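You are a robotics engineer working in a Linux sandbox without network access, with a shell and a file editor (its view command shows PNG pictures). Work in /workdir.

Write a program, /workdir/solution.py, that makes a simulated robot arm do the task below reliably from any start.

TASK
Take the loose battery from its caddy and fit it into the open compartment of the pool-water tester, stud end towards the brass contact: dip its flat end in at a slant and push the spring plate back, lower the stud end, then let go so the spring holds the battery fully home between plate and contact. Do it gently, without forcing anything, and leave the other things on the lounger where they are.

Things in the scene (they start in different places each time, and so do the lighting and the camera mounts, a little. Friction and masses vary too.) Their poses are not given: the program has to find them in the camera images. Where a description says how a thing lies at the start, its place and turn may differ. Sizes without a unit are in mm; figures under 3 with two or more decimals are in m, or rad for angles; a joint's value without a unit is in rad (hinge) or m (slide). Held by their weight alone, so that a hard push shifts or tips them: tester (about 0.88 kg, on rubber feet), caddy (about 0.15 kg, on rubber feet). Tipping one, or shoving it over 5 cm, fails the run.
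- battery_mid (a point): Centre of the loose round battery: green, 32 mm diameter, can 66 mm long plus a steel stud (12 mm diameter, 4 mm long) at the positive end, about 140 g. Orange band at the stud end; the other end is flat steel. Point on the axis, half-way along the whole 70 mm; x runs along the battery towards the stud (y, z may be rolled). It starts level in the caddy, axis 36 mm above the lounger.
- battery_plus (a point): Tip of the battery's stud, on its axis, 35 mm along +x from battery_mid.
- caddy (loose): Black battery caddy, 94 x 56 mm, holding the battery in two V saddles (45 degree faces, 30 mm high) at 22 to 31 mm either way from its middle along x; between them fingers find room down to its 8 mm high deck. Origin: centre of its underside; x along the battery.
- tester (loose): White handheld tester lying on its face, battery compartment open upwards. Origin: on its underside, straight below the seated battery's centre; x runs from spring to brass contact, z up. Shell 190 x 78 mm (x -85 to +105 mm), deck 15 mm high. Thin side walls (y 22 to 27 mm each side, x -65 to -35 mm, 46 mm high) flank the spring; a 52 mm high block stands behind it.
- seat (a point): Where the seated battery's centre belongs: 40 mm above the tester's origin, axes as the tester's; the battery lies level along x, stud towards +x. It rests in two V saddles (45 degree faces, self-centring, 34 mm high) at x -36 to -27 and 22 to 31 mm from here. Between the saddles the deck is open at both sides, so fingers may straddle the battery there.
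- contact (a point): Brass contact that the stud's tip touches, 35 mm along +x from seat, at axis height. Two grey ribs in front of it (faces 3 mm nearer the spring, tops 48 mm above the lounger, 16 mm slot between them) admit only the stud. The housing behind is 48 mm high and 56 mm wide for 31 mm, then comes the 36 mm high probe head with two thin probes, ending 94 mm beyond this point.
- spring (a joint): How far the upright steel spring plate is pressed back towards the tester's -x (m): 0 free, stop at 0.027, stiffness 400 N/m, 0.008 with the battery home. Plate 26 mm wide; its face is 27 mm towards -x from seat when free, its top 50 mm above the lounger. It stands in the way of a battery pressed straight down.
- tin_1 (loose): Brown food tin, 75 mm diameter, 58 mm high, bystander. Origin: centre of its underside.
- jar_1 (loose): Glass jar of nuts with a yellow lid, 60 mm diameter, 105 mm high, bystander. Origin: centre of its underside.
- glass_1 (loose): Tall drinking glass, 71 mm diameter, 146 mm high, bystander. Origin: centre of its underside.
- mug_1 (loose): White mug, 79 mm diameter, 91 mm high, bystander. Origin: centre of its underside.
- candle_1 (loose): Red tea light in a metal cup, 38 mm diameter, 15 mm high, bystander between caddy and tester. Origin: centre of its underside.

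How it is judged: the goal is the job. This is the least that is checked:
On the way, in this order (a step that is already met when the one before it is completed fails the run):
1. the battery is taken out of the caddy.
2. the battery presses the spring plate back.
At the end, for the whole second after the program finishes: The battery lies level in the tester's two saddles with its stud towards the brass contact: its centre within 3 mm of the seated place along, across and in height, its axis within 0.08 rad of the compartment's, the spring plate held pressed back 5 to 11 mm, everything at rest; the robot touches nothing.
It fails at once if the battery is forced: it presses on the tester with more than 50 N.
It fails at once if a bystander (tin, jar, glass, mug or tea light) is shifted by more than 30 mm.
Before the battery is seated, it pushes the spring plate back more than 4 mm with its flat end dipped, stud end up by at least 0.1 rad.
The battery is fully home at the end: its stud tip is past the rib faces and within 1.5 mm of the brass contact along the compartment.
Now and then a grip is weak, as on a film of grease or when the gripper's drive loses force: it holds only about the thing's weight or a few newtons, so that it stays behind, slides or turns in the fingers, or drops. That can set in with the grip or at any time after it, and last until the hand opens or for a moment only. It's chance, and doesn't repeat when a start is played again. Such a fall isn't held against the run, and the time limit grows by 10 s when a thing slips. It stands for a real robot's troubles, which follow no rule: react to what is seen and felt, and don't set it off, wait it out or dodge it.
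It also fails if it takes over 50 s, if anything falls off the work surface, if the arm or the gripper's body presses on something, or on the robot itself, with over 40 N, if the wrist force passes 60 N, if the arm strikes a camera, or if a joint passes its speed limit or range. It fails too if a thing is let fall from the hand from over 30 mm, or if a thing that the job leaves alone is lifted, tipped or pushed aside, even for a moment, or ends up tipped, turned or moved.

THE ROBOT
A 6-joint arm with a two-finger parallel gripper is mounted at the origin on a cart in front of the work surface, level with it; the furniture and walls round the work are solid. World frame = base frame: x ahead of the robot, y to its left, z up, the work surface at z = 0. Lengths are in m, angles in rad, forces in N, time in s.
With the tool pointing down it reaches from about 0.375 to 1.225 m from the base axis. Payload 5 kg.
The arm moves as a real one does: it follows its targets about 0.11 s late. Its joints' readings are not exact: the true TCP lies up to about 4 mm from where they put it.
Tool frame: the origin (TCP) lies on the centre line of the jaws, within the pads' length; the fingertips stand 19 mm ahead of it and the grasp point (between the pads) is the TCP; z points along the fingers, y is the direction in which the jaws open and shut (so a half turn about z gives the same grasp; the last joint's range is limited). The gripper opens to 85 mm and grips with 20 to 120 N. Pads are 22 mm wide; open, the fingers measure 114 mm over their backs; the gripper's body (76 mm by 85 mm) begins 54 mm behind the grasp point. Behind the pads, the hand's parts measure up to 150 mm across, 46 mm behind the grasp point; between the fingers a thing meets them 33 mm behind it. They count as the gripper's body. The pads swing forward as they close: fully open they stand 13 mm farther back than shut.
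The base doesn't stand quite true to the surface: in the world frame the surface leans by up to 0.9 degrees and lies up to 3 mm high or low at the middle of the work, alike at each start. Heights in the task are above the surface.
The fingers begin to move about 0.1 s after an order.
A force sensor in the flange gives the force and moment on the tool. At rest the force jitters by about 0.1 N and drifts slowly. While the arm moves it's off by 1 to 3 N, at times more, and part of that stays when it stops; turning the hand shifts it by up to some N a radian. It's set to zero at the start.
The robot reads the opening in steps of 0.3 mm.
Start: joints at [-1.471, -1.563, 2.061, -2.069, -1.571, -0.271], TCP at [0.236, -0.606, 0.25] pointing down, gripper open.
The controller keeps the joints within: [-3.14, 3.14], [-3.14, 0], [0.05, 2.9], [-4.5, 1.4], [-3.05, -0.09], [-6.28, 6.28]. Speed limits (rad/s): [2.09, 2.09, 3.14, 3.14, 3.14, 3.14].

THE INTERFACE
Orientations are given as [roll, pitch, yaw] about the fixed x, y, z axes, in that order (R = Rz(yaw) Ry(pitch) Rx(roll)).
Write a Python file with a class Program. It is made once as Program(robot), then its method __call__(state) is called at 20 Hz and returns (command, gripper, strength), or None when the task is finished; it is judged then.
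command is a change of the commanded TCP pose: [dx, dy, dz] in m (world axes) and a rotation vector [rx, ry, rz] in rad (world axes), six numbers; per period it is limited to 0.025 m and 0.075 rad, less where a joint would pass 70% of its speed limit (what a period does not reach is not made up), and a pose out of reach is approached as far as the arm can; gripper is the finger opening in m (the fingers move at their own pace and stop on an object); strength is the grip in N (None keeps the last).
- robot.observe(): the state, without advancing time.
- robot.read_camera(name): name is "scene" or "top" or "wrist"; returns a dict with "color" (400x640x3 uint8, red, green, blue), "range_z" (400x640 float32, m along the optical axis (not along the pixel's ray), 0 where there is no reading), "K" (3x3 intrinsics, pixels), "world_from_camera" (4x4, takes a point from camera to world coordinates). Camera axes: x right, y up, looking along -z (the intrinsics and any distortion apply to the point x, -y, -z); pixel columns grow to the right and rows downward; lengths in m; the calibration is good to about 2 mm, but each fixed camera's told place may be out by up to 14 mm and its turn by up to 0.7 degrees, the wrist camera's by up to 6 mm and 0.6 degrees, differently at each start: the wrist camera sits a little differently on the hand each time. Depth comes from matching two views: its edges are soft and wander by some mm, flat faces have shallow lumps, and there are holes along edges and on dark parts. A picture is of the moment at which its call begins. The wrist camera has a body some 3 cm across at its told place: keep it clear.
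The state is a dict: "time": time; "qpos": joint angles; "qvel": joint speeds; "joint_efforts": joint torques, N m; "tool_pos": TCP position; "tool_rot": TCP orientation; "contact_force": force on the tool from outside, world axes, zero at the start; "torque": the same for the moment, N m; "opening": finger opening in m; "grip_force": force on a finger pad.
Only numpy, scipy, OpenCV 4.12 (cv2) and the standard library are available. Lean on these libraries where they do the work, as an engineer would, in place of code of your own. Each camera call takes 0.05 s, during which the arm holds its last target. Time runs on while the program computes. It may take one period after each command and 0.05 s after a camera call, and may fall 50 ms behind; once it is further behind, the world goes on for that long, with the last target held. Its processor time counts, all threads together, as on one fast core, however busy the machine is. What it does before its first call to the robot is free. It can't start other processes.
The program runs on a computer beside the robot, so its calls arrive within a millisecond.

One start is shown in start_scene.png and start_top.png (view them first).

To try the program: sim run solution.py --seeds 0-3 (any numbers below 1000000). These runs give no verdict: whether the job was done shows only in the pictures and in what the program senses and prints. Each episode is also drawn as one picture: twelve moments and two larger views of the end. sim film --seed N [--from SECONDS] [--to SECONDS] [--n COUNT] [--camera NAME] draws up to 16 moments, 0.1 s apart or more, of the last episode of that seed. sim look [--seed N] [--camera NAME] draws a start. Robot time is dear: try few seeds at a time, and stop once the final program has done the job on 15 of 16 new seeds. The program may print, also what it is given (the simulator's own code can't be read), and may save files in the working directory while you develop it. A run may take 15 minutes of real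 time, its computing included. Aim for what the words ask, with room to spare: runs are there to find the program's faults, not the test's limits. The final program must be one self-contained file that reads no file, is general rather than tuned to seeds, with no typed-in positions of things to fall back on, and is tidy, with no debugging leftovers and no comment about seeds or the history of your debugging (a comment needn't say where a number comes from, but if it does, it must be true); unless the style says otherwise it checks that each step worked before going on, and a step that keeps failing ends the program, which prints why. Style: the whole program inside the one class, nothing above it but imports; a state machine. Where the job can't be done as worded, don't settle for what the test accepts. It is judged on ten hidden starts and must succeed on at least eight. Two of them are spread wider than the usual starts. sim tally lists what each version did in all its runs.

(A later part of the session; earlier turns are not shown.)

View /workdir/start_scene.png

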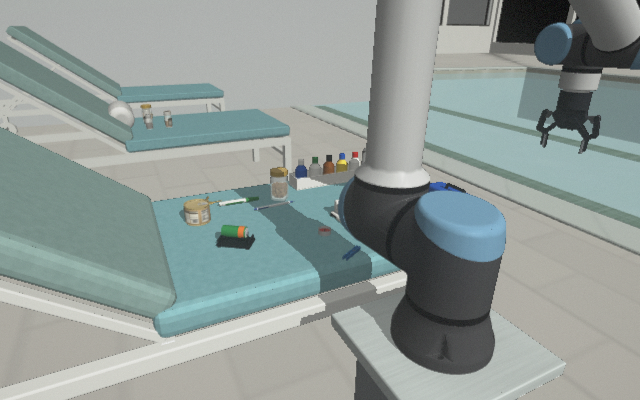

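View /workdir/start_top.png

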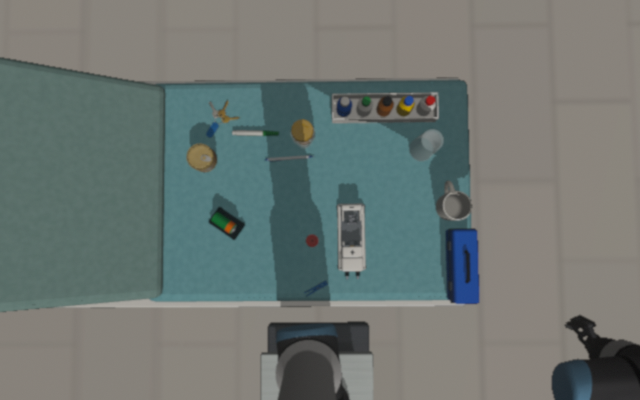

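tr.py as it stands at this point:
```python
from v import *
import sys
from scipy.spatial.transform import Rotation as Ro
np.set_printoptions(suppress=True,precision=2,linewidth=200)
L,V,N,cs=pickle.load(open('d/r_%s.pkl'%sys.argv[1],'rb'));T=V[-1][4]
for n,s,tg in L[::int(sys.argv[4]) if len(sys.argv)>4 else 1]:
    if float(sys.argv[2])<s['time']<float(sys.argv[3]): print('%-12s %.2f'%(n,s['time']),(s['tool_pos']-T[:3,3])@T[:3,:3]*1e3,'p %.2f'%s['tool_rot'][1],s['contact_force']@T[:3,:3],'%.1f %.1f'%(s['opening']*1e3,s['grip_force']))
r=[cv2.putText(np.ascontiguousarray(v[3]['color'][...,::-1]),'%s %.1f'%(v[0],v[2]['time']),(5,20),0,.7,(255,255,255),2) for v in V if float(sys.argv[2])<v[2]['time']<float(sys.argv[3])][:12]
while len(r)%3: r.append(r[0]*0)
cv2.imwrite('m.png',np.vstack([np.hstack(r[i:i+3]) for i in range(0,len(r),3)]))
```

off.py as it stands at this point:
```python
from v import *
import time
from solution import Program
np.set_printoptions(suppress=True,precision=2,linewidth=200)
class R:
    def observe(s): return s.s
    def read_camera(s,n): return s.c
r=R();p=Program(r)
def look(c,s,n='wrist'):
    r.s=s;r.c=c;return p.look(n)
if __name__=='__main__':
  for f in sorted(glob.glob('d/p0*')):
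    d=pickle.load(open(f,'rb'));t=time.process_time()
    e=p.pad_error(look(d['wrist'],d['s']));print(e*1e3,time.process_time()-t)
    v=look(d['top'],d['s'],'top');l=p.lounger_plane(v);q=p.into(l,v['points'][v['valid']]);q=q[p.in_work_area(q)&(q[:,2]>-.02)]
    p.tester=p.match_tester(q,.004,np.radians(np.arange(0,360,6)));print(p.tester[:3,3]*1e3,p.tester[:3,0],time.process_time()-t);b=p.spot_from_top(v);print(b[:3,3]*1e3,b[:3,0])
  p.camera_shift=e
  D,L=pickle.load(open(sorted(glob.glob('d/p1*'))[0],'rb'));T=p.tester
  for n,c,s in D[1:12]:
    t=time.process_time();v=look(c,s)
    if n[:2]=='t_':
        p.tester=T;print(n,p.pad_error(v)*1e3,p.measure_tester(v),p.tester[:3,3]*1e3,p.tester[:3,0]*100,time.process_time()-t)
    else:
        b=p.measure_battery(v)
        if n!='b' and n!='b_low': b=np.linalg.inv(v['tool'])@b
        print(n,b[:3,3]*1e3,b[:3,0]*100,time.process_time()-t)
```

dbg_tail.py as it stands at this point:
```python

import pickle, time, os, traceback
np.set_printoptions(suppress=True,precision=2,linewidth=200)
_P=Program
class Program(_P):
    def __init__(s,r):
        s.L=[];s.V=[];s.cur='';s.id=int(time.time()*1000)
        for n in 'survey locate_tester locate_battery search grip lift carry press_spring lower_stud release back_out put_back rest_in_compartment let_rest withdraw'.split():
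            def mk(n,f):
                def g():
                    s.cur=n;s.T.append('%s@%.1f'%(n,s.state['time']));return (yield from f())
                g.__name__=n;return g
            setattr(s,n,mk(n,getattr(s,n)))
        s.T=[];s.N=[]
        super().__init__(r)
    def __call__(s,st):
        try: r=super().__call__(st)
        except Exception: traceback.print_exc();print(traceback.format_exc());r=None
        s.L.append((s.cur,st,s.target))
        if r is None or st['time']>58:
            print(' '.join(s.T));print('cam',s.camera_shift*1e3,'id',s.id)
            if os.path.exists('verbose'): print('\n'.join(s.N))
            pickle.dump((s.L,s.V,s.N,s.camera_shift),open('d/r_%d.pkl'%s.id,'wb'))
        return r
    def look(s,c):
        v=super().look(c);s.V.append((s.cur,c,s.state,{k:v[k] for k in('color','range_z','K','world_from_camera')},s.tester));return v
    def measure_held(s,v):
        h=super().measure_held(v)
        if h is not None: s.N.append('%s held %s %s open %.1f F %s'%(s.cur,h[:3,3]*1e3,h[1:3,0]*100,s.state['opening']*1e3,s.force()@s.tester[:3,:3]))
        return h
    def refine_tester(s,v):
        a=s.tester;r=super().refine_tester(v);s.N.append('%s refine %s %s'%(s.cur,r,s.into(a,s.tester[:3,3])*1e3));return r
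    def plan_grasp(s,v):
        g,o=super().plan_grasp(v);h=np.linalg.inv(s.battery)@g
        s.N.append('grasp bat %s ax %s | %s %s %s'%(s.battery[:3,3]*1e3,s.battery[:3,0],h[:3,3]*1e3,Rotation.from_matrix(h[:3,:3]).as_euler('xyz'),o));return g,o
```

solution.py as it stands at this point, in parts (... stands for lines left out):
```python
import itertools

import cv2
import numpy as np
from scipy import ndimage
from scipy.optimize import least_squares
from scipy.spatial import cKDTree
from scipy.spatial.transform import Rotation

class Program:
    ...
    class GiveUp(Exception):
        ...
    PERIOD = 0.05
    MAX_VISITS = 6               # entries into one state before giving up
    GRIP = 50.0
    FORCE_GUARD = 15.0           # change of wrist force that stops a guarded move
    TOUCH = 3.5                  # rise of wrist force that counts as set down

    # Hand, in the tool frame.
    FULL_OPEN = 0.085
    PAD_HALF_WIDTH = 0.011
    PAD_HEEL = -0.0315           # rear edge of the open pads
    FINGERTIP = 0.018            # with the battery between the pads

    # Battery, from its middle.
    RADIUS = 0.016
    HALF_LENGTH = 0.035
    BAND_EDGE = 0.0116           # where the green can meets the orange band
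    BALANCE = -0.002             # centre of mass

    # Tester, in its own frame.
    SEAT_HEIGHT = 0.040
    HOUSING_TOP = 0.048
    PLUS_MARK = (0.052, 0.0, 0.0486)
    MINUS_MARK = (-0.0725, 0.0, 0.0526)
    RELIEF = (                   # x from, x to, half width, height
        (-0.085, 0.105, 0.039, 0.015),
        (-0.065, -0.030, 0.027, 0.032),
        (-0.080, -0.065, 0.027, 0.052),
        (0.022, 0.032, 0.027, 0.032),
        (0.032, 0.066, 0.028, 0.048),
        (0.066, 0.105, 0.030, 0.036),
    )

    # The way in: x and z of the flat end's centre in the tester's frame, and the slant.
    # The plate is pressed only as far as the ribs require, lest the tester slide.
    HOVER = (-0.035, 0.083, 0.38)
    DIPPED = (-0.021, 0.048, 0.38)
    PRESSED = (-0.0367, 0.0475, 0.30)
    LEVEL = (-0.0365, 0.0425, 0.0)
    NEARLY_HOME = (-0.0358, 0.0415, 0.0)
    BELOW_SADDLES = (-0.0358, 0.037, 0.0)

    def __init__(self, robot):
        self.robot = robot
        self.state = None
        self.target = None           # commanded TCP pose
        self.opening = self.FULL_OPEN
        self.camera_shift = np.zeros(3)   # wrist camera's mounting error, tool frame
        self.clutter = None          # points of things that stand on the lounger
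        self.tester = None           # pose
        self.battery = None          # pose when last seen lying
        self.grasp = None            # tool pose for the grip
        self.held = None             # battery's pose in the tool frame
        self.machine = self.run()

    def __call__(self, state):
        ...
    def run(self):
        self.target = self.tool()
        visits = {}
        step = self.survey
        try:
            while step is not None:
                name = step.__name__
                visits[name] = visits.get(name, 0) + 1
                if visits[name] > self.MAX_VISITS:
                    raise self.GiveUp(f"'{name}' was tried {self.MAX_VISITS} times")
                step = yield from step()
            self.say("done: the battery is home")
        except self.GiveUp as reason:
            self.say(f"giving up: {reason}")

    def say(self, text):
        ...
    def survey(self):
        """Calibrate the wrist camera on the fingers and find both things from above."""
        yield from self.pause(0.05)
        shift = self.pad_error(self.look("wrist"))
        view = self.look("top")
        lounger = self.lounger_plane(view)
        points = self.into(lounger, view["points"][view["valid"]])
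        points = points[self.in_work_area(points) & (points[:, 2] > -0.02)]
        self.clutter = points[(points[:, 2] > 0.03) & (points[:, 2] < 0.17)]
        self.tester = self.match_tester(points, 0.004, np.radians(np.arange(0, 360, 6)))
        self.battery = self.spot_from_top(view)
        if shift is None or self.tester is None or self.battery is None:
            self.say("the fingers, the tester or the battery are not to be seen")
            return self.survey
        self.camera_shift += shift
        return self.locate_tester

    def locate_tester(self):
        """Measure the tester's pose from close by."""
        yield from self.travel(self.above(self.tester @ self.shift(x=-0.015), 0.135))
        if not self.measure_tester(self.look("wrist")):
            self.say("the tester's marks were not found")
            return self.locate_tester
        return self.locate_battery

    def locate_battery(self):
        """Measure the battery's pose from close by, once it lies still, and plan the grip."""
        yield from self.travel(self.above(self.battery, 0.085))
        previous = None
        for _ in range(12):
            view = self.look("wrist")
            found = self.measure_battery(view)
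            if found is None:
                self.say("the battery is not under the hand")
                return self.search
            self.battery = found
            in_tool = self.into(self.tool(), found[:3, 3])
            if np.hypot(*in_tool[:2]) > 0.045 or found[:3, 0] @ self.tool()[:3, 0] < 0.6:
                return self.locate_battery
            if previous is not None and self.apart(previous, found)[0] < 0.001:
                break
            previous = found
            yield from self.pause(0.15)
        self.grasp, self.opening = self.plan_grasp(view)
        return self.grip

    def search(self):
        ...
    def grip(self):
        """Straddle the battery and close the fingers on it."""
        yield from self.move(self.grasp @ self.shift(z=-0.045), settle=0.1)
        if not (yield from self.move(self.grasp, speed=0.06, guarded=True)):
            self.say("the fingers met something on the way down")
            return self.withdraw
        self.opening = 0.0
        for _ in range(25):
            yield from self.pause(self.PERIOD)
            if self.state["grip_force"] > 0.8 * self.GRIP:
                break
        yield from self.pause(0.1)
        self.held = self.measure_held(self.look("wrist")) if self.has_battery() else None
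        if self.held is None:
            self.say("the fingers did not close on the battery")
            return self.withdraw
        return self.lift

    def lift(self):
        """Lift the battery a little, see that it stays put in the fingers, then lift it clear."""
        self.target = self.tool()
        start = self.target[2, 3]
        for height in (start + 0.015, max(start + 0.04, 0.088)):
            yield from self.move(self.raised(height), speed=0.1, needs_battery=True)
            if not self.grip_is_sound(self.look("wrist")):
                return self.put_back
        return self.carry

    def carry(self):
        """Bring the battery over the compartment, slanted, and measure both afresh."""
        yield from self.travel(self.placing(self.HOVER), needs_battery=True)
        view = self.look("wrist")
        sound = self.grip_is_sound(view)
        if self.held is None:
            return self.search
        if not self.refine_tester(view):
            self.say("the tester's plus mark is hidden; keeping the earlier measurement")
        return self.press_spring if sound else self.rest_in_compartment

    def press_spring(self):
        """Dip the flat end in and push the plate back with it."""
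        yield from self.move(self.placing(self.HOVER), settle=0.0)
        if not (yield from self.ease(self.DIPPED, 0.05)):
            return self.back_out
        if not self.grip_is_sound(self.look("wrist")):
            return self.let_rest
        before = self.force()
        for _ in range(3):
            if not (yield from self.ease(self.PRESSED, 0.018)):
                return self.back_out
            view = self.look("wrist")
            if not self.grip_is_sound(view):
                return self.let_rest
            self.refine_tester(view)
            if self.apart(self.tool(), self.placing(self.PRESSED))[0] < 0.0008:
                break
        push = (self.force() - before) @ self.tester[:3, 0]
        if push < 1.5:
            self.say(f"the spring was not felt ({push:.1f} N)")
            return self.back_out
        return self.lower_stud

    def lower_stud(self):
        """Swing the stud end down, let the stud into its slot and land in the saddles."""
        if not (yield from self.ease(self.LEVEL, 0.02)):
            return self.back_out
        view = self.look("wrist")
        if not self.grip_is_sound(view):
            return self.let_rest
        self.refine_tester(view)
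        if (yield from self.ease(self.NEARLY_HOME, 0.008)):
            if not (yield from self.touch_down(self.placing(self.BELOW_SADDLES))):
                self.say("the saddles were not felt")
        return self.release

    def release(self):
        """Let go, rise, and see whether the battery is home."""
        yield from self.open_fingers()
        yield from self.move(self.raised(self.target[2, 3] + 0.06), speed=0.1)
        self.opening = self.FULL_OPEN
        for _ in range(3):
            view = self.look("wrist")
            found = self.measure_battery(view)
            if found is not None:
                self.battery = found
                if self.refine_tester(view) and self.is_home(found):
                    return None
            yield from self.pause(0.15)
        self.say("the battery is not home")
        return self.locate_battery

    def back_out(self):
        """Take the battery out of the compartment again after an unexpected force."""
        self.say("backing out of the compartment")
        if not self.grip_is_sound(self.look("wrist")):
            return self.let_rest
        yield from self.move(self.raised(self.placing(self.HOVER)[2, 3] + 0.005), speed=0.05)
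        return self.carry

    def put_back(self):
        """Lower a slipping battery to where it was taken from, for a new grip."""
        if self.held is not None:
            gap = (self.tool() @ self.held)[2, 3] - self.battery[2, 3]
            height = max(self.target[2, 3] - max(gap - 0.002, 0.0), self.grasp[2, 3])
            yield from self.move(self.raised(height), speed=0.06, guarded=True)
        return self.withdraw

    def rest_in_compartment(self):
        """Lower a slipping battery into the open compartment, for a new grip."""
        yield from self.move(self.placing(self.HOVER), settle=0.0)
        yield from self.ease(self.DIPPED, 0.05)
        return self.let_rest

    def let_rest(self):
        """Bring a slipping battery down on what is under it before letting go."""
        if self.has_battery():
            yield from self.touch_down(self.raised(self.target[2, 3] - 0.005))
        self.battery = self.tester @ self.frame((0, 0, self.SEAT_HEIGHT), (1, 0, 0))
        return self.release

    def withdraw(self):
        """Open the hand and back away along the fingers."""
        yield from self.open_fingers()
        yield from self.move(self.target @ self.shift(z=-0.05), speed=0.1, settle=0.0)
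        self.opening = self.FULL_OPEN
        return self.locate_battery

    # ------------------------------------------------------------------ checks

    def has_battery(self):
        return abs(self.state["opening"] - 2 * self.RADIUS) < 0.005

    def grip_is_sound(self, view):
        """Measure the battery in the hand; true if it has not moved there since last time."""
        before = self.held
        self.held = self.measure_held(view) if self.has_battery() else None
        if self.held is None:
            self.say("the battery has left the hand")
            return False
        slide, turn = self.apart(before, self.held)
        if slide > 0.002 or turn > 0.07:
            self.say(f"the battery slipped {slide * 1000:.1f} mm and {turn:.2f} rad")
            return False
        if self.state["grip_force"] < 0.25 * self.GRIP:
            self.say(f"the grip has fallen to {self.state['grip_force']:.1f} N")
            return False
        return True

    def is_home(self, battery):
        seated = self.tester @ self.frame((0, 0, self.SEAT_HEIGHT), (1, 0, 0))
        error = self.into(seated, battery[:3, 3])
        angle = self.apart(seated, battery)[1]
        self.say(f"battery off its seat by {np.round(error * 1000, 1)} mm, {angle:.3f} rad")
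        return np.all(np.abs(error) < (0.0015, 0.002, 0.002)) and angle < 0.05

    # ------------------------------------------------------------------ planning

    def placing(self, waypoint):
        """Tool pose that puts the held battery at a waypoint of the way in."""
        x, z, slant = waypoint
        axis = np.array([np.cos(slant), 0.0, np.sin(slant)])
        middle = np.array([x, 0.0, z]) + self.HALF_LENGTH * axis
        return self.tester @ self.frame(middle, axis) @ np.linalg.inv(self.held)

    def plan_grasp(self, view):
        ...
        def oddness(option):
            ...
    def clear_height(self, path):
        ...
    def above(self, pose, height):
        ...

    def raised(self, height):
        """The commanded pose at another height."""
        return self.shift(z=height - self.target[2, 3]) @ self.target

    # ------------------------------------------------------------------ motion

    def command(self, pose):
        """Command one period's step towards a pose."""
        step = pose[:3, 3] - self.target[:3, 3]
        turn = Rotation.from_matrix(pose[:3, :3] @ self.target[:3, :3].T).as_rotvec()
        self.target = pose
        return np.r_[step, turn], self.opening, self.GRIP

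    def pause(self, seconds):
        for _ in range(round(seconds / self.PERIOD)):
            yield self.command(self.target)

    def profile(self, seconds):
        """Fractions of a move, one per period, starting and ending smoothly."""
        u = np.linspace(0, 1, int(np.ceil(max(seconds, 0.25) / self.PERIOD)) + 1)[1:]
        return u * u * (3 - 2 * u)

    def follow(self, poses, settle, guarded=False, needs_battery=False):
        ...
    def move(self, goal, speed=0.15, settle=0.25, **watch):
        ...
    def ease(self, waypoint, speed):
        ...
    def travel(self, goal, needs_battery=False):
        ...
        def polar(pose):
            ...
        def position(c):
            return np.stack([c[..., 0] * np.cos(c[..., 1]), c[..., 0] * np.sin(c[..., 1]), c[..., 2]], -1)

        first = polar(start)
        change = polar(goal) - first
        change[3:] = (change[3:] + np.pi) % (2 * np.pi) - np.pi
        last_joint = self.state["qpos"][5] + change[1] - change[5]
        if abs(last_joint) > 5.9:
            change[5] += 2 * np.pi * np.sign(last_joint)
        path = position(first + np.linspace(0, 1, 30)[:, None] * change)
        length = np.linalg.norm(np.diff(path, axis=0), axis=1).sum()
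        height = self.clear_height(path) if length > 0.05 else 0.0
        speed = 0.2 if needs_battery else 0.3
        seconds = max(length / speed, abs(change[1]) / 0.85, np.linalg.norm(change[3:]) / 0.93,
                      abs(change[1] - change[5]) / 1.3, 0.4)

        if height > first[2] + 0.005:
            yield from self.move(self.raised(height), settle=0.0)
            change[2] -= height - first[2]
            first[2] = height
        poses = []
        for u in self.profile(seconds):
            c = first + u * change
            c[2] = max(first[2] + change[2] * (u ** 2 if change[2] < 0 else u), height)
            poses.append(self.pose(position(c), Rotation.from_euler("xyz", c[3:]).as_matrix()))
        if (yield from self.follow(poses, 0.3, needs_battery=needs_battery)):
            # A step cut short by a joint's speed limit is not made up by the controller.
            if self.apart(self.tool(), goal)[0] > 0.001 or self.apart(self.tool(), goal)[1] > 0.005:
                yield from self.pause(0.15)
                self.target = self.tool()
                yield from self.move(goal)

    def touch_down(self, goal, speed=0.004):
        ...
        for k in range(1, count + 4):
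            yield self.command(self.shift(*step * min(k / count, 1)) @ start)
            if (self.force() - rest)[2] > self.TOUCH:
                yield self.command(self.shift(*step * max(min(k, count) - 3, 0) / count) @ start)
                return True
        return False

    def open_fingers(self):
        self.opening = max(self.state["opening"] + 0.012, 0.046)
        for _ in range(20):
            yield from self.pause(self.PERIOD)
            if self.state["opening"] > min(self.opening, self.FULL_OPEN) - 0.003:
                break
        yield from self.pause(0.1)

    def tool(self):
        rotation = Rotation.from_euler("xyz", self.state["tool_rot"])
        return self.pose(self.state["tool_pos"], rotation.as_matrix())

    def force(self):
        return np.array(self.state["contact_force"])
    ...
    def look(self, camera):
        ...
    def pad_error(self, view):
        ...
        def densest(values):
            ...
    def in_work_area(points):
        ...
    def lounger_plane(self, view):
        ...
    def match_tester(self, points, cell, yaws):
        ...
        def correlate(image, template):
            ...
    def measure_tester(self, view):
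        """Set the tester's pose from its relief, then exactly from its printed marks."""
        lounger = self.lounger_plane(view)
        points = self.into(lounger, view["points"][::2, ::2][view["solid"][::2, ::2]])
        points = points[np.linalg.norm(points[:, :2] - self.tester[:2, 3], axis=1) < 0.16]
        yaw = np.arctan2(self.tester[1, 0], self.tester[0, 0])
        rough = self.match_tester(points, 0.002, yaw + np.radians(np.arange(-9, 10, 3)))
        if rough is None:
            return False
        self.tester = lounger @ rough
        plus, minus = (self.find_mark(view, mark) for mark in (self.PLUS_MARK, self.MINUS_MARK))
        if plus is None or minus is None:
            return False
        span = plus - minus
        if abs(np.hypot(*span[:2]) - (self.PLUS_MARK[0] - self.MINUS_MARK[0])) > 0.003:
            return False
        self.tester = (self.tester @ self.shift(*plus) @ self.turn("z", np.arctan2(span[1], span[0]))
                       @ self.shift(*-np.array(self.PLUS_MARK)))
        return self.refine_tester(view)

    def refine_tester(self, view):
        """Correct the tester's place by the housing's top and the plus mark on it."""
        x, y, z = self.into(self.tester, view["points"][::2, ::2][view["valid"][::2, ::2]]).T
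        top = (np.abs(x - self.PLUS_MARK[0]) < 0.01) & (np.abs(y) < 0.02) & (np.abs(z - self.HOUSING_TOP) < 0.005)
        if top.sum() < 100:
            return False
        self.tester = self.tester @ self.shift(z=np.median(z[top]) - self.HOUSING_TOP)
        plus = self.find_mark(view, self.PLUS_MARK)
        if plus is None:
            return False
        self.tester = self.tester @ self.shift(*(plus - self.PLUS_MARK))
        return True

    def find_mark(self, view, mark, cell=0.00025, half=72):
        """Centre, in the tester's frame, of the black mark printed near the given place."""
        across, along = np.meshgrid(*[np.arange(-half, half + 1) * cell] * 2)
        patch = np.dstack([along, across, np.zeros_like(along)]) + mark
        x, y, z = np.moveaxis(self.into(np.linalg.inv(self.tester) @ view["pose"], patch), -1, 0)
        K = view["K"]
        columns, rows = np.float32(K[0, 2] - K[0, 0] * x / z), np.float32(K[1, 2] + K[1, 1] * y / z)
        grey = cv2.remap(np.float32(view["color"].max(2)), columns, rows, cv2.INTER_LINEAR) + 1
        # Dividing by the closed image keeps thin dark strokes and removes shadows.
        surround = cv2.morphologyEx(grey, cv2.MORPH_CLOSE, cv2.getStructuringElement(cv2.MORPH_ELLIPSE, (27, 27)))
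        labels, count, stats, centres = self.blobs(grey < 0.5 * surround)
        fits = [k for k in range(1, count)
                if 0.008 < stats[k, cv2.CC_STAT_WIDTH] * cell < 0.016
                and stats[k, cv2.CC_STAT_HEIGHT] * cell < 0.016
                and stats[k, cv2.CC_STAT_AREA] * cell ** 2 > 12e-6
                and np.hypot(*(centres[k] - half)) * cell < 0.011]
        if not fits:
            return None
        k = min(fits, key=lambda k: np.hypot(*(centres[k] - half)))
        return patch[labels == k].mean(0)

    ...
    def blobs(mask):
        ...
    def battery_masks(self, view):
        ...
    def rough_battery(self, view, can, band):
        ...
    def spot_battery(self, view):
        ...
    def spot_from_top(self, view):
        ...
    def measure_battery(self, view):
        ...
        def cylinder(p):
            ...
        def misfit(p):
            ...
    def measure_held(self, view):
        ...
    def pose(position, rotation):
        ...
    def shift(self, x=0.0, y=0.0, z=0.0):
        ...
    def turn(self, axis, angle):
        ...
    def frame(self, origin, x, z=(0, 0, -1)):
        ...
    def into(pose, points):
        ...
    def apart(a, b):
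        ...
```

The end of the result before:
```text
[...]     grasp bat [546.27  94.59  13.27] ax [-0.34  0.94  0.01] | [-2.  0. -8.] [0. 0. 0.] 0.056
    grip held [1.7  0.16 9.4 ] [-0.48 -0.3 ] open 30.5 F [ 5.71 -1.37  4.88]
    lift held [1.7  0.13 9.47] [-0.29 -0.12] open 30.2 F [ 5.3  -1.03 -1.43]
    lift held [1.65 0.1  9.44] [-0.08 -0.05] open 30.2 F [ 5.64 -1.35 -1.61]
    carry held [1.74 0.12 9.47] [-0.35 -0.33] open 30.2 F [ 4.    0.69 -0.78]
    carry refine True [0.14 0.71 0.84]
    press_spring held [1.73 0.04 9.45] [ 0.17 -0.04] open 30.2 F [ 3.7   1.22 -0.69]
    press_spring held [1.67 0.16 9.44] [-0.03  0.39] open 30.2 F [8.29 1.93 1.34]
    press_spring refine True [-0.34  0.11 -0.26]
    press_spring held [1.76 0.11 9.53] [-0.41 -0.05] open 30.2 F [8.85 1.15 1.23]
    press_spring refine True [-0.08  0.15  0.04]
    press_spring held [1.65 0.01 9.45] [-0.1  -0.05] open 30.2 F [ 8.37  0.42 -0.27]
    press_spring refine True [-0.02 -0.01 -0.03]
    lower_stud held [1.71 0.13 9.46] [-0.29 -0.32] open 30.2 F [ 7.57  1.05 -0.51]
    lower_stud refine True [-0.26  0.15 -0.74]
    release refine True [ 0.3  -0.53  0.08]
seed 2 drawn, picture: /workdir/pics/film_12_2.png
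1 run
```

```bash
cd /workdir; python3 tr.py 1799215715355 12.9 15.4; python3 tr.py 1799215715355 15.5 21 >/dev/null; python3 - <<'E'
import pickle,numpy as np
np.set_printoptions(suppress=True,precision=2,linewidth=200)
for id in ('1799215715355','1799215799234'):
    L,V,N,cs=pickle.load(open('d/r_%s.pkl'%id,'rb'));T=V[-1][4]
    for i in range(5,len(L)):
        if L[i][0]!=L[i-1][0]: print(L[i][0],(L[i][1]['tool_pos']-L[i-1][2][:3,3])@T[:3,:3]*1e3)
E
```

View /workdir/m.png

```text
press_spring 12.94 [ 8.37  6.55 62.5 ] p -0.38 [ 0.21  3.17 -2.12] 30.5 49.5
press_spring 12.99 [ 8.37  6.56 62.42] p -0.38 [ 0.58  3.22 -2.34] 30.5 49.5
let_rest     13.04 [ 8.37  6.56 62.4 ] p -0.38 [ 0.61  3.2  -2.05] 30.5 49.5
let_rest     13.14 [ 8.35  6.56 62.38] p -0.38 [ 0.69  3.15 -2.24] 30.5 49.5
let_rest     13.19 [ 8.34  6.56 62.31] p -0.38 [ 0.76  3.51 -2.25] 30.5 49.5
let_rest     13.24 [ 8.34  6.57 62.17] p -0.38 [ 0.9   3.32 -2.23] 30.5 49.5
let_rest     13.29 [ 8.34  6.57 62.  ] p -0.38 [ 0.82  3.58 -2.16] 30.5 49.5
let_rest     13.34 [ 8.34  6.56 61.8 ] p -0.38 [ 0.89  3.34 -1.84] 30.5 49.5
let_rest     13.39 [ 8.34  6.56 61.61] p -0.38 [ 0.72  3.28 -2.62] 30.5 49.6
let_rest     13.44 [ 8.34  6.55 61.41] p -0.38 [ 0.32  3.11 -2.13] 30.5 49.6
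let_rest     13.49 [ 8.34  6.55 61.21] p -0.38 [ 0.33  2.95 -1.91] 30.5 49.7
let_rest     13.54 [ 8.33  6.55 61.02] p -0.38 [ 0.9   3.05 -2.41] 30.5 49.7
let_rest     13.59 [ 8.33  6.54 60.82] p -0.38 [ 0.5   3.24 -2.57] 30.5 49.7
let_rest     13.64 [ 8.35  6.53 60.61] p -0.38 [ 0.08  2.83 -1.69] 30.5 49.7
let_rest     13.69 [ 8.33  6.53 60.42] p -0.38 [ 0.75  3.1  -1.72] 30.5 49.8
let_rest     13.74 [ 8.32  6.54 60.22] p -0.38 [ 0.61  3.22 -1.73] 30.5 49.8
let_rest     13.79 [ 8.34  6.53 60.01] p -0.38 [ 0.77  3.04 -1.4 ] 30.5 49.8
let_rest     13.84 [ 8.33  6.53 59.81] p -0.38 [ 0.7   3.05 -1.88] 30.5 49.8
let_rest     13.89 [ 8.33  6.53 59.62] p -0.38 [ 0.62  3.12 -1.85] 30.5 49.8
let_rest     13.94 [ 8.32  6.53 59.42] p -0.38 [ 0.92  2.97 -1.77] 30.5 49.8
let_rest     13.99 [ 8.33  6.52 59.21] p -0.38 [ 0.74  3.18 -1.36] 30.5 49.8
let_rest     14.04 [ 8.33  6.51 59.01] p -0.38 [ 0.72  2.9  -1.7 ] 30.5 49.8
let_rest     14.09 [ 8.33  6.51 58.81] p -0.38 [ 1.21  2.73 -1.67] 30.5 49.8
let_rest     14.14 [ 8.33  6.51 58.62] p -0.38 [ 0.86  2.93 -1.68] 30.5 49.8
let_rest     14.19 [ 8.32  6.51 58.42] p -0.38 [ 0.67  2.71 -1.69] 30.5 49.8
let_rest     14.24 [ 8.32  6.51 58.22] p -0.38 [ 0.63  2.88 -2.12] 30.5 49.8
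let_rest     14.29 [ 8.32  6.51 58.02] p -0.38 [ 0.39  2.84 -2.  ] 30.5 49.8
let_rest     14.34 [ 8.32  6.51 57.82] p -0.38 [ 0.47  2.67 -1.96] 30.5 49.8
let_rest     14.39 [ 8.33  6.5  57.63] p -0.38 [ 0.96  3.08 -1.76] 30.5 49.8
let_rest     14.44 [ 8.33  6.51 57.5 ] p -0.38 [ 0.5   2.88 -1.96] 30.5 49.8
release      14.49 [ 8.34  6.5  57.43] p -0.38 [ 0.33  2.9  -1.66] 30.5 49.8
release      14.54 [ 8.33  6.51 57.41] p -0.38 [ 0.81  3.09 -2.  ] 30.5 49.8
release      14.59 [ 8.33  6.5  57.4 ] p -0.38 [ 0.66  2.7  -1.71] 30.5 49.8
release      14.64 [ 8.43  6.45 57.33] p -0.38 [ 0.47  3.49 -8.9 ] 35.9 35.0
release      14.69 [ 8.53  6.63 57.2 ] p -0.38 [-0.27  9.76 -0.94] 41.6 0.0
release      14.74 [ 8.28  6.63 57.39] p -0.38 [0.63 3.44 0.  ] 45.7 0.4
release      14.79 [ 8.17  6.57 57.48] p -0.38 [ 0.42  3.3  -0.51] 46.0 0.3
release      14.84 [ 8.15  6.57 57.5 ] p -0.38 [ 0.85  3.82 -0.85] 46.0 0.3
release      14.89 [ 8.16  6.56 57.55] p -0.38 [ 0.53  3.37 -0.73] 46.0 0.3
release      14.94 [ 8.25  6.56 58.04] p -0.38 [ 0.65  3.37 -1.66] 46.0 0.2
release      14.99 [ 8.38  6.56 59.64] p -0.38 [ 0.92  3.5  -2.15] 46.0 0.0
release      15.04 [ 8.49  6.58 62.75] p -0.38 [ 1.61  4.26 -2.05] 46.0 0.0
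release      15.09 [ 8.51  6.62 67.34] p -0.38 [ 0.96  3.97 -1.81] 46.0 0.0
release      15.14 [ 8.47  6.68 73.15] p -0.38 [ 0.29  2.6  -0.66] 46.0 0.0
release      15.19 [ 8.41  6.75 79.81] p -0.38 [-0.11  3.27 -0.82] 46.0 0.0
release      15.24 [ 8.34  6.83 86.93] p -0.38 [ 2.18  3.69 -0.88] 46.0 0.0
release      15.29 [ 8.28  6.91 94.07] p -0.38 [ 1.82  4.33 -0.6 ] 46.0 0.0
release      15.34 [  8.23   6.97 100.85] p -0.38 [ 0.73  3.03 -0.84] 46.0 0.0
release      15.39 [  8.18   7.03 106.82] p -0.38 [-0.29  2.53 -0.61] 46.0 0.0
locate_battery [0.01 0.   0.  ]
grip [ 0.01 -0.   -0.01]
lift [-0.07  0.05  0.11]
carry [ 0.1  -0.09 -0.23]
press_spring [ 0.17 -0.07 -0.22]
let_rest [ 0.18 -0.07 -0.19]
release [ 0.16 -0.08 -0.15]
locate_battery [ 0.07 -0.05 -0.12]
grip [ 0.08 -0.05 -0.11]
lift [-0.11 -0.01  0.01]
carry [ 0.19 -0.06 -0.24]
press_spring [ 0.38 -0.08 -0.23]
lower_stud [ 0.66 -0.1  -0.41]
release [ 0.38  0.06 -0.56]
locate_battery [ 0.03 -0.01  0.01]
grip [ 0. -0. -0.]
lift [-0.03 -0.02  0.1 ]
carry [ 0.04  0.01 -0.18]
search [-0.03 -0.05 -0.1 ]
locate_battery [-0.04  0.   -0.1 ]
grip [-0.03  0.1   0.95]
lift [-0.31  0.04  1.18]
carry [ 0.29  0.06 -0.31]
press_spring [ 0.31  0.03 -0.31]
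lower_stud [ 0.8  -0.07 -0.49]
release [ 0.5  -0.07 -0.63]
```

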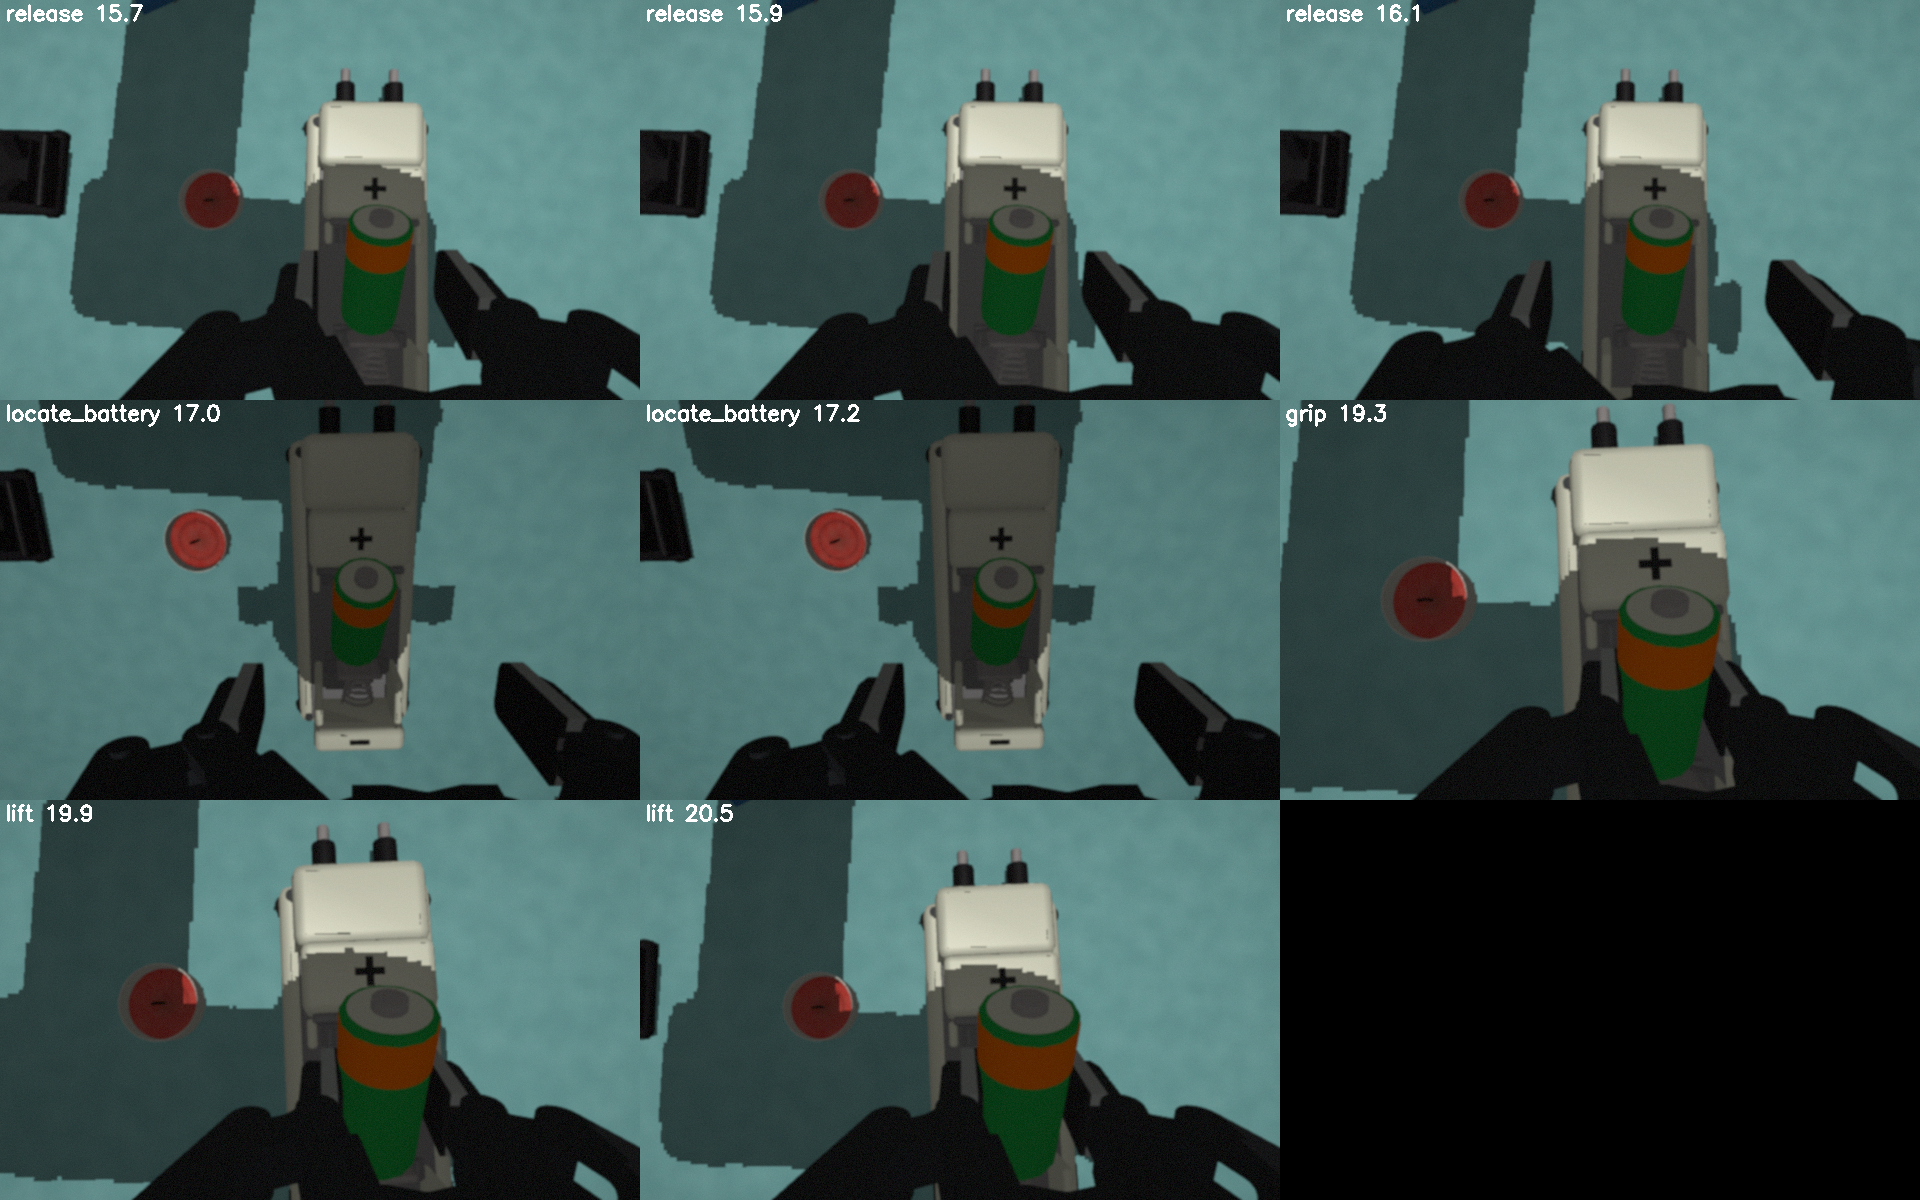

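```bash
cd /workdir; python3 - <<'E'
s=open('solution.py').read()
def R(a,b):
    global s
    assert s.count(a)==1,a
    s=s.replace(a,b)
def B(a,b,new):
    global s
    i=s.index(a);j=s.index(b,i);s=s[:i]+new+s[j:]
R("PRESSED = (-0.0367,","PRESSED = (-0.0369,");R("LEVEL = (-0.0365,","LEVEL = (-0.0367,")
R("""        self.held = None             #""","""        self.straddle = None         # finger opening on the way to the grip
        self.held = None             #""")
R("""        self.grasp, self.opening = self.plan_grasp(view)
""","""        self.align_tester(view)      # if it is in view, the battery may have knocked it
        self.grasp, self.straddle = self.plan_grasp(view)
""")
R("""        yield from self.move(self.grasp @ self.shift(z=-0.045), settle=0.1)
""","""        self.opening = self.straddle
        yield from self.move(self.grasp @ self.shift(z=-0.045), settle=0.1)
""")
B("    def lift(self):","    # ------------------------------------------------------------------ planning",'''    def lift(self):
        """Lift the battery a little, see that it stays put in the fingers, then lift it clear."""
        start = self.target[2, 3]
        for height in (start + 0.015, max(start + 0.04, 0.088)):
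            yield from self.move(self.raised(height), speed=0.1, needs_battery=True)
            if self.has_slipped(self.look("wrist")) or not self.grip_is_usable():
                return self.put_back
        return self.carry

    def carry(self):
        """Bring the battery over the compartment, slanted, and measure both afresh."""
        yield from self.travel(self.placing(self.HOVER), needs_battery=True)
        view = self.look("wrist")
        self.has_slipped(view)
        if self.held is None:
            return self.search
        if not self.refine_tester(view):
            self.say("the tester's plus mark is hidden; keeping the earlier measurement")
        return self.dip

    def dip(self):
        """Dip the flat end in ahead of the plate. Here a bad grip can be let go safely."""
        yield from self.move(self.placing(self.HOVER), settle=0.0)
        arrived = yield from self.ease(self.DIPPED, 0.05)
        self.has_slipped(self.look("wrist"))
        if not self.grip_is_usable():
            return self.release
        return self.press_spring if arrived else self.back_out

    def press_spring(self):
        """Push the plate back with the flat end until the stud end can pass the ribs."""
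        before, slips = self.force(), 0
        for _ in range(3):
            arrived = yield from self.ease(self.PRESSED, 0.018)
            view = self.look("wrist")
            slips += self.has_slipped(view)
            if slips > 1 or not self.grip_is_usable():
                return self.release
            if not arrived:
                return self.back_out
            self.refine_tester(view)
            offset = self.tool()[:3, 3] - self.placing(self.PRESSED)[:3, 3]
            if offset @ self.tester[:3, 0] < 0.001 and np.linalg.norm(offset) < 0.002:
                break
        push = (self.force() - before) @ self.tester[:3, 0]
        if push < 1.0:
            self.say(f"the spring was not felt ({push:.1f} N)")
            return self.back_out
        return self.lower_stud

    def lower_stud(self):
        """Swing the stud end down, let the stud into its slot and land in the saddles."""
        arrived = yield from self.ease(self.LEVEL, 0.02)
        view = self.look("wrist")
        slipped = self.has_slipped(view)
        if not self.grip_is_usable() or (slipped and arrived):
            return self.release
        self.refine_tester(view)
        if not arrived:
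            return self.back_out
        if (yield from self.ease(self.NEARLY_HOME, 0.008)):
            if not (yield from self.touch_down(self.placing(self.BELOW_SADDLES))):
                self.say("the saddles were not felt")
        return self.release

    def release(self):
        """Let go, rise, and see whether the battery is home."""
        self.battery = self.seat()
        yield from self.open_fingers(0.044)
        yield from self.move(self.raised(self.target[2, 3] + 0.06), speed=0.1)
        self.opening = self.FULL_OPEN
        for _ in range(3):
            view = self.look("wrist")
            found = self.measure_battery(view)
            if found is not None:
                self.battery = found
                if (self.align_tester(view) or self.refine_tester(view)) and self.is_home():
                    return None
            yield from self.pause(0.15)
        self.say("the battery is not home")
        return self.locate_battery

    def back_out(self):
        """Take the battery out of the compartment again after an unexpected force."""
        self.say("backing out of the compartment")
        yield from self.move(self.raised(self.placing(self.HOVER)[2, 3]), speed=0.05)
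        return self.carry

    def put_back(self):
        """Lower a slipping battery to where it was taken from, for a new grip."""
        if self.held is not None:
            gap = (self.tool() @ self.held)[2, 3] - self.battery[2, 3]
            height = max(self.target[2, 3] - max(gap - 0.002, 0.0), self.grasp[2, 3])
            yield from self.move(self.raised(height), speed=0.06, guarded=True)
        return self.withdraw

    def withdraw(self):
        """Open the hand and back away along the fingers."""
        yield from self.open_fingers(self.straddle)
        yield from self.move(self.target @ self.shift(z=-0.05), speed=0.1, settle=0.0)
        self.opening = self.FULL_OPEN
        return self.locate_battery

    # ------------------------------------------------------------------ checks

    def has_battery(self):
        return abs(self.state["opening"] - 2 * self.RADIUS) < 0.005

    def has_slipped(self, view):
        """Measure the battery in the hand anew; true if it has moved there or is gone."""
        before = self.held
        self.held = self.measure_held(view) if self.has_battery() else None
        if self.held is None:
            self.say("the battery has left the hand")
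            return True
        slide, turn = self.apart(before, self.held)
        slipped = bool(slide > 0.002 or turn > 0.07)
        if slipped:
            self.say(f"the battery slipped {slide * 1000:.1f} mm and {turn:.2f} rad")
        return slipped

    def grip_is_usable(self):
        """True if the grip is firm and leaves the fingers room between the saddles."""
        if self.held is None:
            return False
        if self.state["grip_force"] < 0.25 * self.GRIP:
            self.say(f"the grip has fallen to {self.state['grip_force']:.1f} N")
            return False
        along, _, deep = self.held[:3, 3]
        return -0.012 < along < 0.016 and -0.005 < deep < 0.016 and abs(self.held[2, 0]) < 0.65

    def seat(self):
        """The pose in which the battery belongs."""
        return self.tester @ self.frame((0, 0, self.SEAT_HEIGHT), (1, 0, 0))

    def is_home(self):
        error = self.into(self.seat(), self.battery[:3, 3])
        angle = self.apart(self.seat(), self.battery)[1]
        self.say(f"battery off its seat by {np.round(error * 1000, 1)} mm, {angle:.3f} rad")
        return np.all(np.abs(error) < (0.0013, 0.002, 0.002)) and angle < 0.06

''')
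B("    def command(self, pose):","    def pause",'''    def command(self, pose):
        """Command one period's step towards a pose, within what the controller accepts."""
        position, rotation = self.target[:3, 3], self.target[:3, :3]
        step = pose[:3, 3] - position
        turn = Rotation.from_matrix(pose[:3, :3] @ rotation.T).as_rotvec()
        share = 1 / max(1.0, np.linalg.norm(step) / 0.024, np.linalg.norm(turn) / 0.073)
        step, turn = share * step, share * turn
        self.target = self.pose(position + step, Rotation.from_rotvec(turn).as_matrix() @ rotation)
        return np.r_[step, turn], self.opening, self.GRIP

''')
R("""            if self.apart(self.tool(), goal)[0] > 0.001 or self.apart(self.tool(), goal)[1] > 0.005:
                yield from self.pause(0.15)
                self.target = self.tool()
                yield from self.move(goal)
""","""            distance, angle = self.apart(self.tool(), goal)
            if distance > 0.0006 or angle > 0.005:
                yield from self.pause(0.2)
                self.target = self.tool()
                yield from self.move(goal)
""")
B("    def open_fingers(self):","    def tool(self)",'''    def open_fingers(self, width):
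        self.opening = max(width, self.state["opening"])
        for _ in range(20):
            yield from self.pause(self.PERIOD)
            if self.state["opening"] > self.opening - 0.003:
                break
        yield from self.pause(0.1)

''')
R("""        self.tester = lounger @ rough
""","""        self.tester = lounger @ rough
        return self.align_tester(view)

    def align_tester(self, view):
        \"\"\"Correct the tester's place and heading by its two marks, if both are in view.\"\"\"
""")
B("        fits = [k for k","        if not fits:",'''        sizes = stats[:, [cv2.CC_STAT_HEIGHT, cv2.CC_STAT_WIDTH]] * cell
        fits = [k for k in range(1, count) if np.abs(sizes[k] - size).max() < 0.002
                and np.hypot(*(centres[k] - half)) * cell < 0.011]
''')
R("""def find_mark(self, view, mark, cell=0.00025, half=72):
        \"\"\"Centre, in the tester's frame, of the black mark printed near the given place.\"\"\"""",
"""def find_mark(self, view, mark, size, cell=0.00025, half=72):
        \"\"\"Centre, in the tester's frame, of the black mark of this size near the given place.\"\"\"""")
R("""        plus, minus = (self.find_mark(view, mark) for mark in (self.PLUS_MARK, self.MINUS_MARK))
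""","""        plus = self.find_mark(view, self.PLUS_MARK, self.PLUS_SIZE)
        minus = self.find_mark(view, self.MINUS_MARK, self.MINUS_SIZE)
""")
R("plus = self.find_mark(view, self.PLUS_MARK)","plus = self.find_mark(view, self.PLUS_MARK, self.PLUS_SIZE)")
R("    PLUS_MARK = (0.052, 0.0, 0.0486)\n    MINUS_MARK = (-0.0725, 0.0, 0.0526)\n","    PLUS_MARK, PLUS_SIZE = (0.052, 0.0, 0.0486), (0.011, 0.011)\n    MINUS_MARK, MINUS_SIZE = (-0.0725, 0.0, 0.0526), (0.0025, 0.011)\n")
open('solution.py','w').write(s)
E
sed -i 's/carry press_spring lower_stud release back_out put_back rest_in_compartment let_rest withdraw/carry dip press_spring lower_stud release back_out put_back withdraw/' dbg_tail.py
cat > a4.py <<'E'
from off import *
ob=p.blobs
def bl(m):
    r=ob(m)
    if m.shape==(145,145):
        st=r[2][1:]
        if len(st): k=np.hypot(*(r[3][1:]-72).T).argmin();out.append((st[k,[3,2]]*.25).tolist())
        else: out.append(None)
    return r
p.blobs=bl
for f in sorted(glob.glob('d/r_*')):
  L,V,N,cs=pickle.load(open(f,'rb'));p.camera_shift=cs;print(f);o=[]
  for i,(n,c,s,im,t) in enumerate(V):
    if n in('locate_tester','carry','lower_stud','release'):
        out=[];p.tester=V[min(i+1,len(V)-1)][4];v=look(im,s);p.align_tester(v);print('  ',n,out[:2],end='')
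  print()
E
python3 a4.py
```

```text
d/r_1799215410841.pkl
   locate_tester [[11.5, 11.25], [3.0, 11.0]]   carry [[7.5, 10.5], None]   lower_stud [[11.75, 11.75], None]   release [[11.5, 11.25], [3.25, 11.5]]
d/r_1799215411099.pkl
   locate_tester [[11.5, 11.25], [3.0, 11.5]]   carry [[7.25, 7.25], None]   lower_stud [[11.75, 11.75], None]   release [[11.75, 11.75], [3.25, 11.75]]
d/r_1799215531136.pkl
   locate_tester [[11.25, 11.25], [2.75, 11.25]]   carry [[11.25, 11.25], [0.75, 0.5]]   lower_stud [[11.75, 11.75], None]   release [[11.5, 11.5], [3.0, 11.5]]
d/r_1799215531564.pkl
   locate_tester [[11.25, 11.25], [2.75, 11.25]]   carry [[11.5, 11.5], [0.5, 0.25]]   lower_stud [[11.75, 11.75], None]   release [[11.5, 11.5], [3.25, 10.0]]
d/r_1799215531595.pkl
   locate_tester [[11.25, 11.25], [3.0, 11.0]]   carry [[11.5, 11.25], [0.25, 0.5]]   lower_stud [[11.75, 11.75], None]   release [[11.5, 11.5], [2.75, 11.5]]
d/r_1799215531618.pkl
   locate_tester [[11.25, 11.0], [3.0, 11.25]]   carry [[10.75, 11.25], [0.25, 0.5]]   lower_stud [[11.75, 12.0], None]   release [[11.75, 11.5], [3.5, 11.25]]
d/r_1799215715355.pkl
   locate_tester [[11.25, 11.25], [2.75, 11.0]]   carry [[11.25, 11.25], [0.25, 0.25]]   release [[11.25, 11.25], None]   release [[11.25, 11.25], None]   release [[11.25, 11.25], None]   carry [[11.25, 11.25], [0.5, 1.0]]   lower_stud [[11.75, 11.75], [0.25, 0.25]]   release [[11.5, 11.5], [2.75, 11.25]]
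d/r_1799215799234.pkl
   locate_tester [[11.25, 11.25], [2.75, 11.25]]   carry [None, None]   carry [[11.25, 11.25], [0.5, 0.75]]   lower_stud [[11.75, 11.75], None]   release [[11.5, 11.5], [2.75, 11.25]]
```

```bash
cd /workdir; python3 - <<'E'
s=open('solution.py').read()
def R(a,b):
    global s
    assert s.count(a)==1,a
    s=s.replace(a,b)
R("(0.011, 0.011)","(0.0114, 0.0114)");R("(0.0025, 0.011)","(0.003, 0.0114)")
R("        visits = {}\n","")
R("""                visits[name] = visits.get(name, 0) + 1
                if visits[name] >""","""                self.visits[name] += 1
                if self.visits[name] >""")
R("        self.machine = self.run()","        self.visits = Counter()\n        self.machine = self.run()")
R("import itertools\n","import itertools\nfrom collections import Counter\n")
R("""from close by.\"\"\"
        yield from self.travel(self.above(self.tester @ self.shift(x=-0.015), 0.135))
""","""from close by; each new try looks from a little higher.\"\"\"
        height = 0.12 + 0.015 * self.visits["locate_tester"]
        yield from self.travel(self.above(self.tester @ self.shift(x=-0.015), height))
""")
R("""            return self.search
        if not self.refine_tester(view):
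""","""            return self.search
        if abs(self.held[2, 0]) > self.MAX_SKEW:
            self.say("the battery has turned too far in the fingers; setting it down")
            yield from self.move(self.raised(self.target[2, 3] - 0.025), speed=0.015, guarded=True)
            return self.release
        if not self.refine_tester(view):
""")
R("abs(self.held[2, 0]) < 0.65","abs(self.held[2, 0]) <= self.MAX_SKEW")
R("    FINGERTIP = 0.018            # with the battery between the pads\n","    FINGERTIP = 0.018            # with the battery between the pads\n    MAX_SKEW = 0.65              # sine of the angle the battery may be turned between them\n")
open('solution.py','w').write(s)
E
cat > inj.py <<'E'

_Q=Program
class Program(_Q):
    done=False
    def follow(s,poses,settle,guarded=False,needs_battery=False):
        if s.cur==MODE[0] and not s.done and len(poses)>8:
            k=max(1,int(len(poses)*MODE[1]));s.done=True
            yield from super().follow(poses[:k],0);s.say('INJECT');s.opening=.036
            return (yield from super().follow(poses[k-1:],settle,guarded,needs_battery))
        return (yield from super().follow(poses,settle,guarded,needs_battery))
E
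cat > mk.sh <<'E'
(cat solution.py dbg_tail.py; echo "MODE=$1"; cat inj.py) > i.py; sim run i.py --seeds $2 | grep -v -e ' held ' -e 'refine True \[[ -]*0\.'
E
bash mk.sh "('carry',1.0)" 4;bash mk.sh "('carry',.7)" 5; bash mk.sh "('press_spring',.7)" 6
```

```text
seed 4: ran (25.32 s, 0.17 s of it while the program computed)
  peaks (forces smoothed over 0.04 s; joint_speed as a share of its limit): {'wrist_N': 8.39, 'joint_speed': 0.6}
  printed:
     10.0 s  INJECT
     10.3 s  the battery has left the hand
     17.8 s  the tester's plus mark is hidden; keeping the earlier measurement
     24.0 s  battery off its seat by [0.2 0.2 0.3] mm, 0.011 rad
     24.0 s  done: the battery is home
    survey@0.0 locate_tester@0.1 locate_battery@3.9 grip@5.6 lift@7.5 carry@8.7 search@10.3 locate_battery@11.5 grip@12.7 lift@15.0 carry@16.1 dip@17.8 press_spring@19.2 lower_stud@20.3 release@22.8
    cam [ 0.08 -0.84 -4.98] id 1799216025760
    grasp bat [492.85  86.48  33.58] ax [-0.24  0.97  0.  ] | [-2.  0.  0.] [-0.  0. -0.] 0.056
    grasp bat [516.1  -46.33  46.75] ax [-0.66 -0.11 -0.74] | [-2.  0. -0.] [0.44 0.4  0.18] 0.056
    carry refine False [0. 0. 0.]
seed 4 drawn, picture: /workdir/pics/film_13_4.png
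1 run
seed 5: ran (30.17 s, 0.27 s of it while the program computed)
  peaks (forces smoothed over 0.04 s; joint_speed as a share of its limit): {'wrist_N': 10.82, 'joint_speed': 0.57}
  printed:
      7.6 s  the battery slipped 14.6 mm and 0.00 rad
     14.0 s  INJECT
     14.7 s  the battery has left the hand
     28.7 s  battery off its seat by [0.1 0.2 0. ] mm, 0.014 rad
     28.7 s  done: the battery is home
    survey@0.0 locate_tester@0.1 locate_battery@3.5 grip@5.2 lift@7.0 put_back@7.6 withdraw@8.1 locate_battery@9.0 grip@9.9 lift@11.8 carry@13.0 search@14.7 locate_battery@15.9 grip@17.7 lift@19.5 carry@20.9 dip@22.5 press_spring@23.9 lower_stud@25.0 release@27.5
    cam [-2.56 -2.16 -2.82] id 1799216099660
    grasp bat [483.93 -36.6   34.73] ax [-0.29  0.96  0.02] | [-2.  0.  0.] [0. 0. 0.] 0.056
    grasp bat [483.59 -36.65  34.68] ax [-0.28  0.96  0.01] | [-2.  0.  0.] [0. 0. 0.] 0.056
    grasp bat [378.33  43.27  13.47] ax [-0.34  0.94  0.01] | [-2.  0. -8.] [0. 0. 0.] 0.056
seed 5 drawn, picture: /workdir/pics/film_14_5.png
1 run
seed 6: ran (26.82 s, 0.17 s of it while the program computed)
  peaks (forces smoothed over 0.04 s; joint_speed as a share of its limit): {'wrist_N': 9.12, 'joint_speed': 0.6}
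  printed:
     12.0 s  INJECT
     12.6 s  the battery slipped 18.6 mm and 0.42 rad
     12.6 s  the grip has fallen to 0.0 N
     13.7 s  battery off its seat by [12.2  0.1 -7.7] mm, 0.721 rad
     13.9 s  battery off its seat by [11.9  0.2 -7.4] mm, 0.722 rad
     14.1 s  battery off its seat by [12.   0.1 -7.6] mm, 0.719 rad
     14.3 s  the battery is not home
     25.4 s  battery off its seat by [0.  0.1 0.2] mm, 0.013 rad
     25.4 s  done: the battery is home
    survey@0.0 locate_tester@0.1 locate_battery@3.6 grip@5.1 lift@7.0 carry@8.3 dip@10.0 press_spring@11.4 release@12.6 locate_battery@14.3 grip@15.2 lift@17.3 carry@18.5 dip@19.2 press_spring@20.6 lower_stud@21.7 release@24.2
    cam [ 1.28 -2.52  4.38] id 1799216194560
    grasp bat [551.74 193.96  32.7 ] ax [-0.73  0.68  0.01] | [-2. -0.  0.] [-0.  0. -0.] 0.056
    grasp bat [492.25 -75.16  47.05] ax [-0.75  0.07  0.65] | [-0.78 -0.   -3.81] [ 0.   -0.31 -0.  ] 0.056
    carry refine True [ 1.01 -0.65  0.13]
seed 6 drawn, picture: /workdir/pics/film_15_6.png
1 run
```

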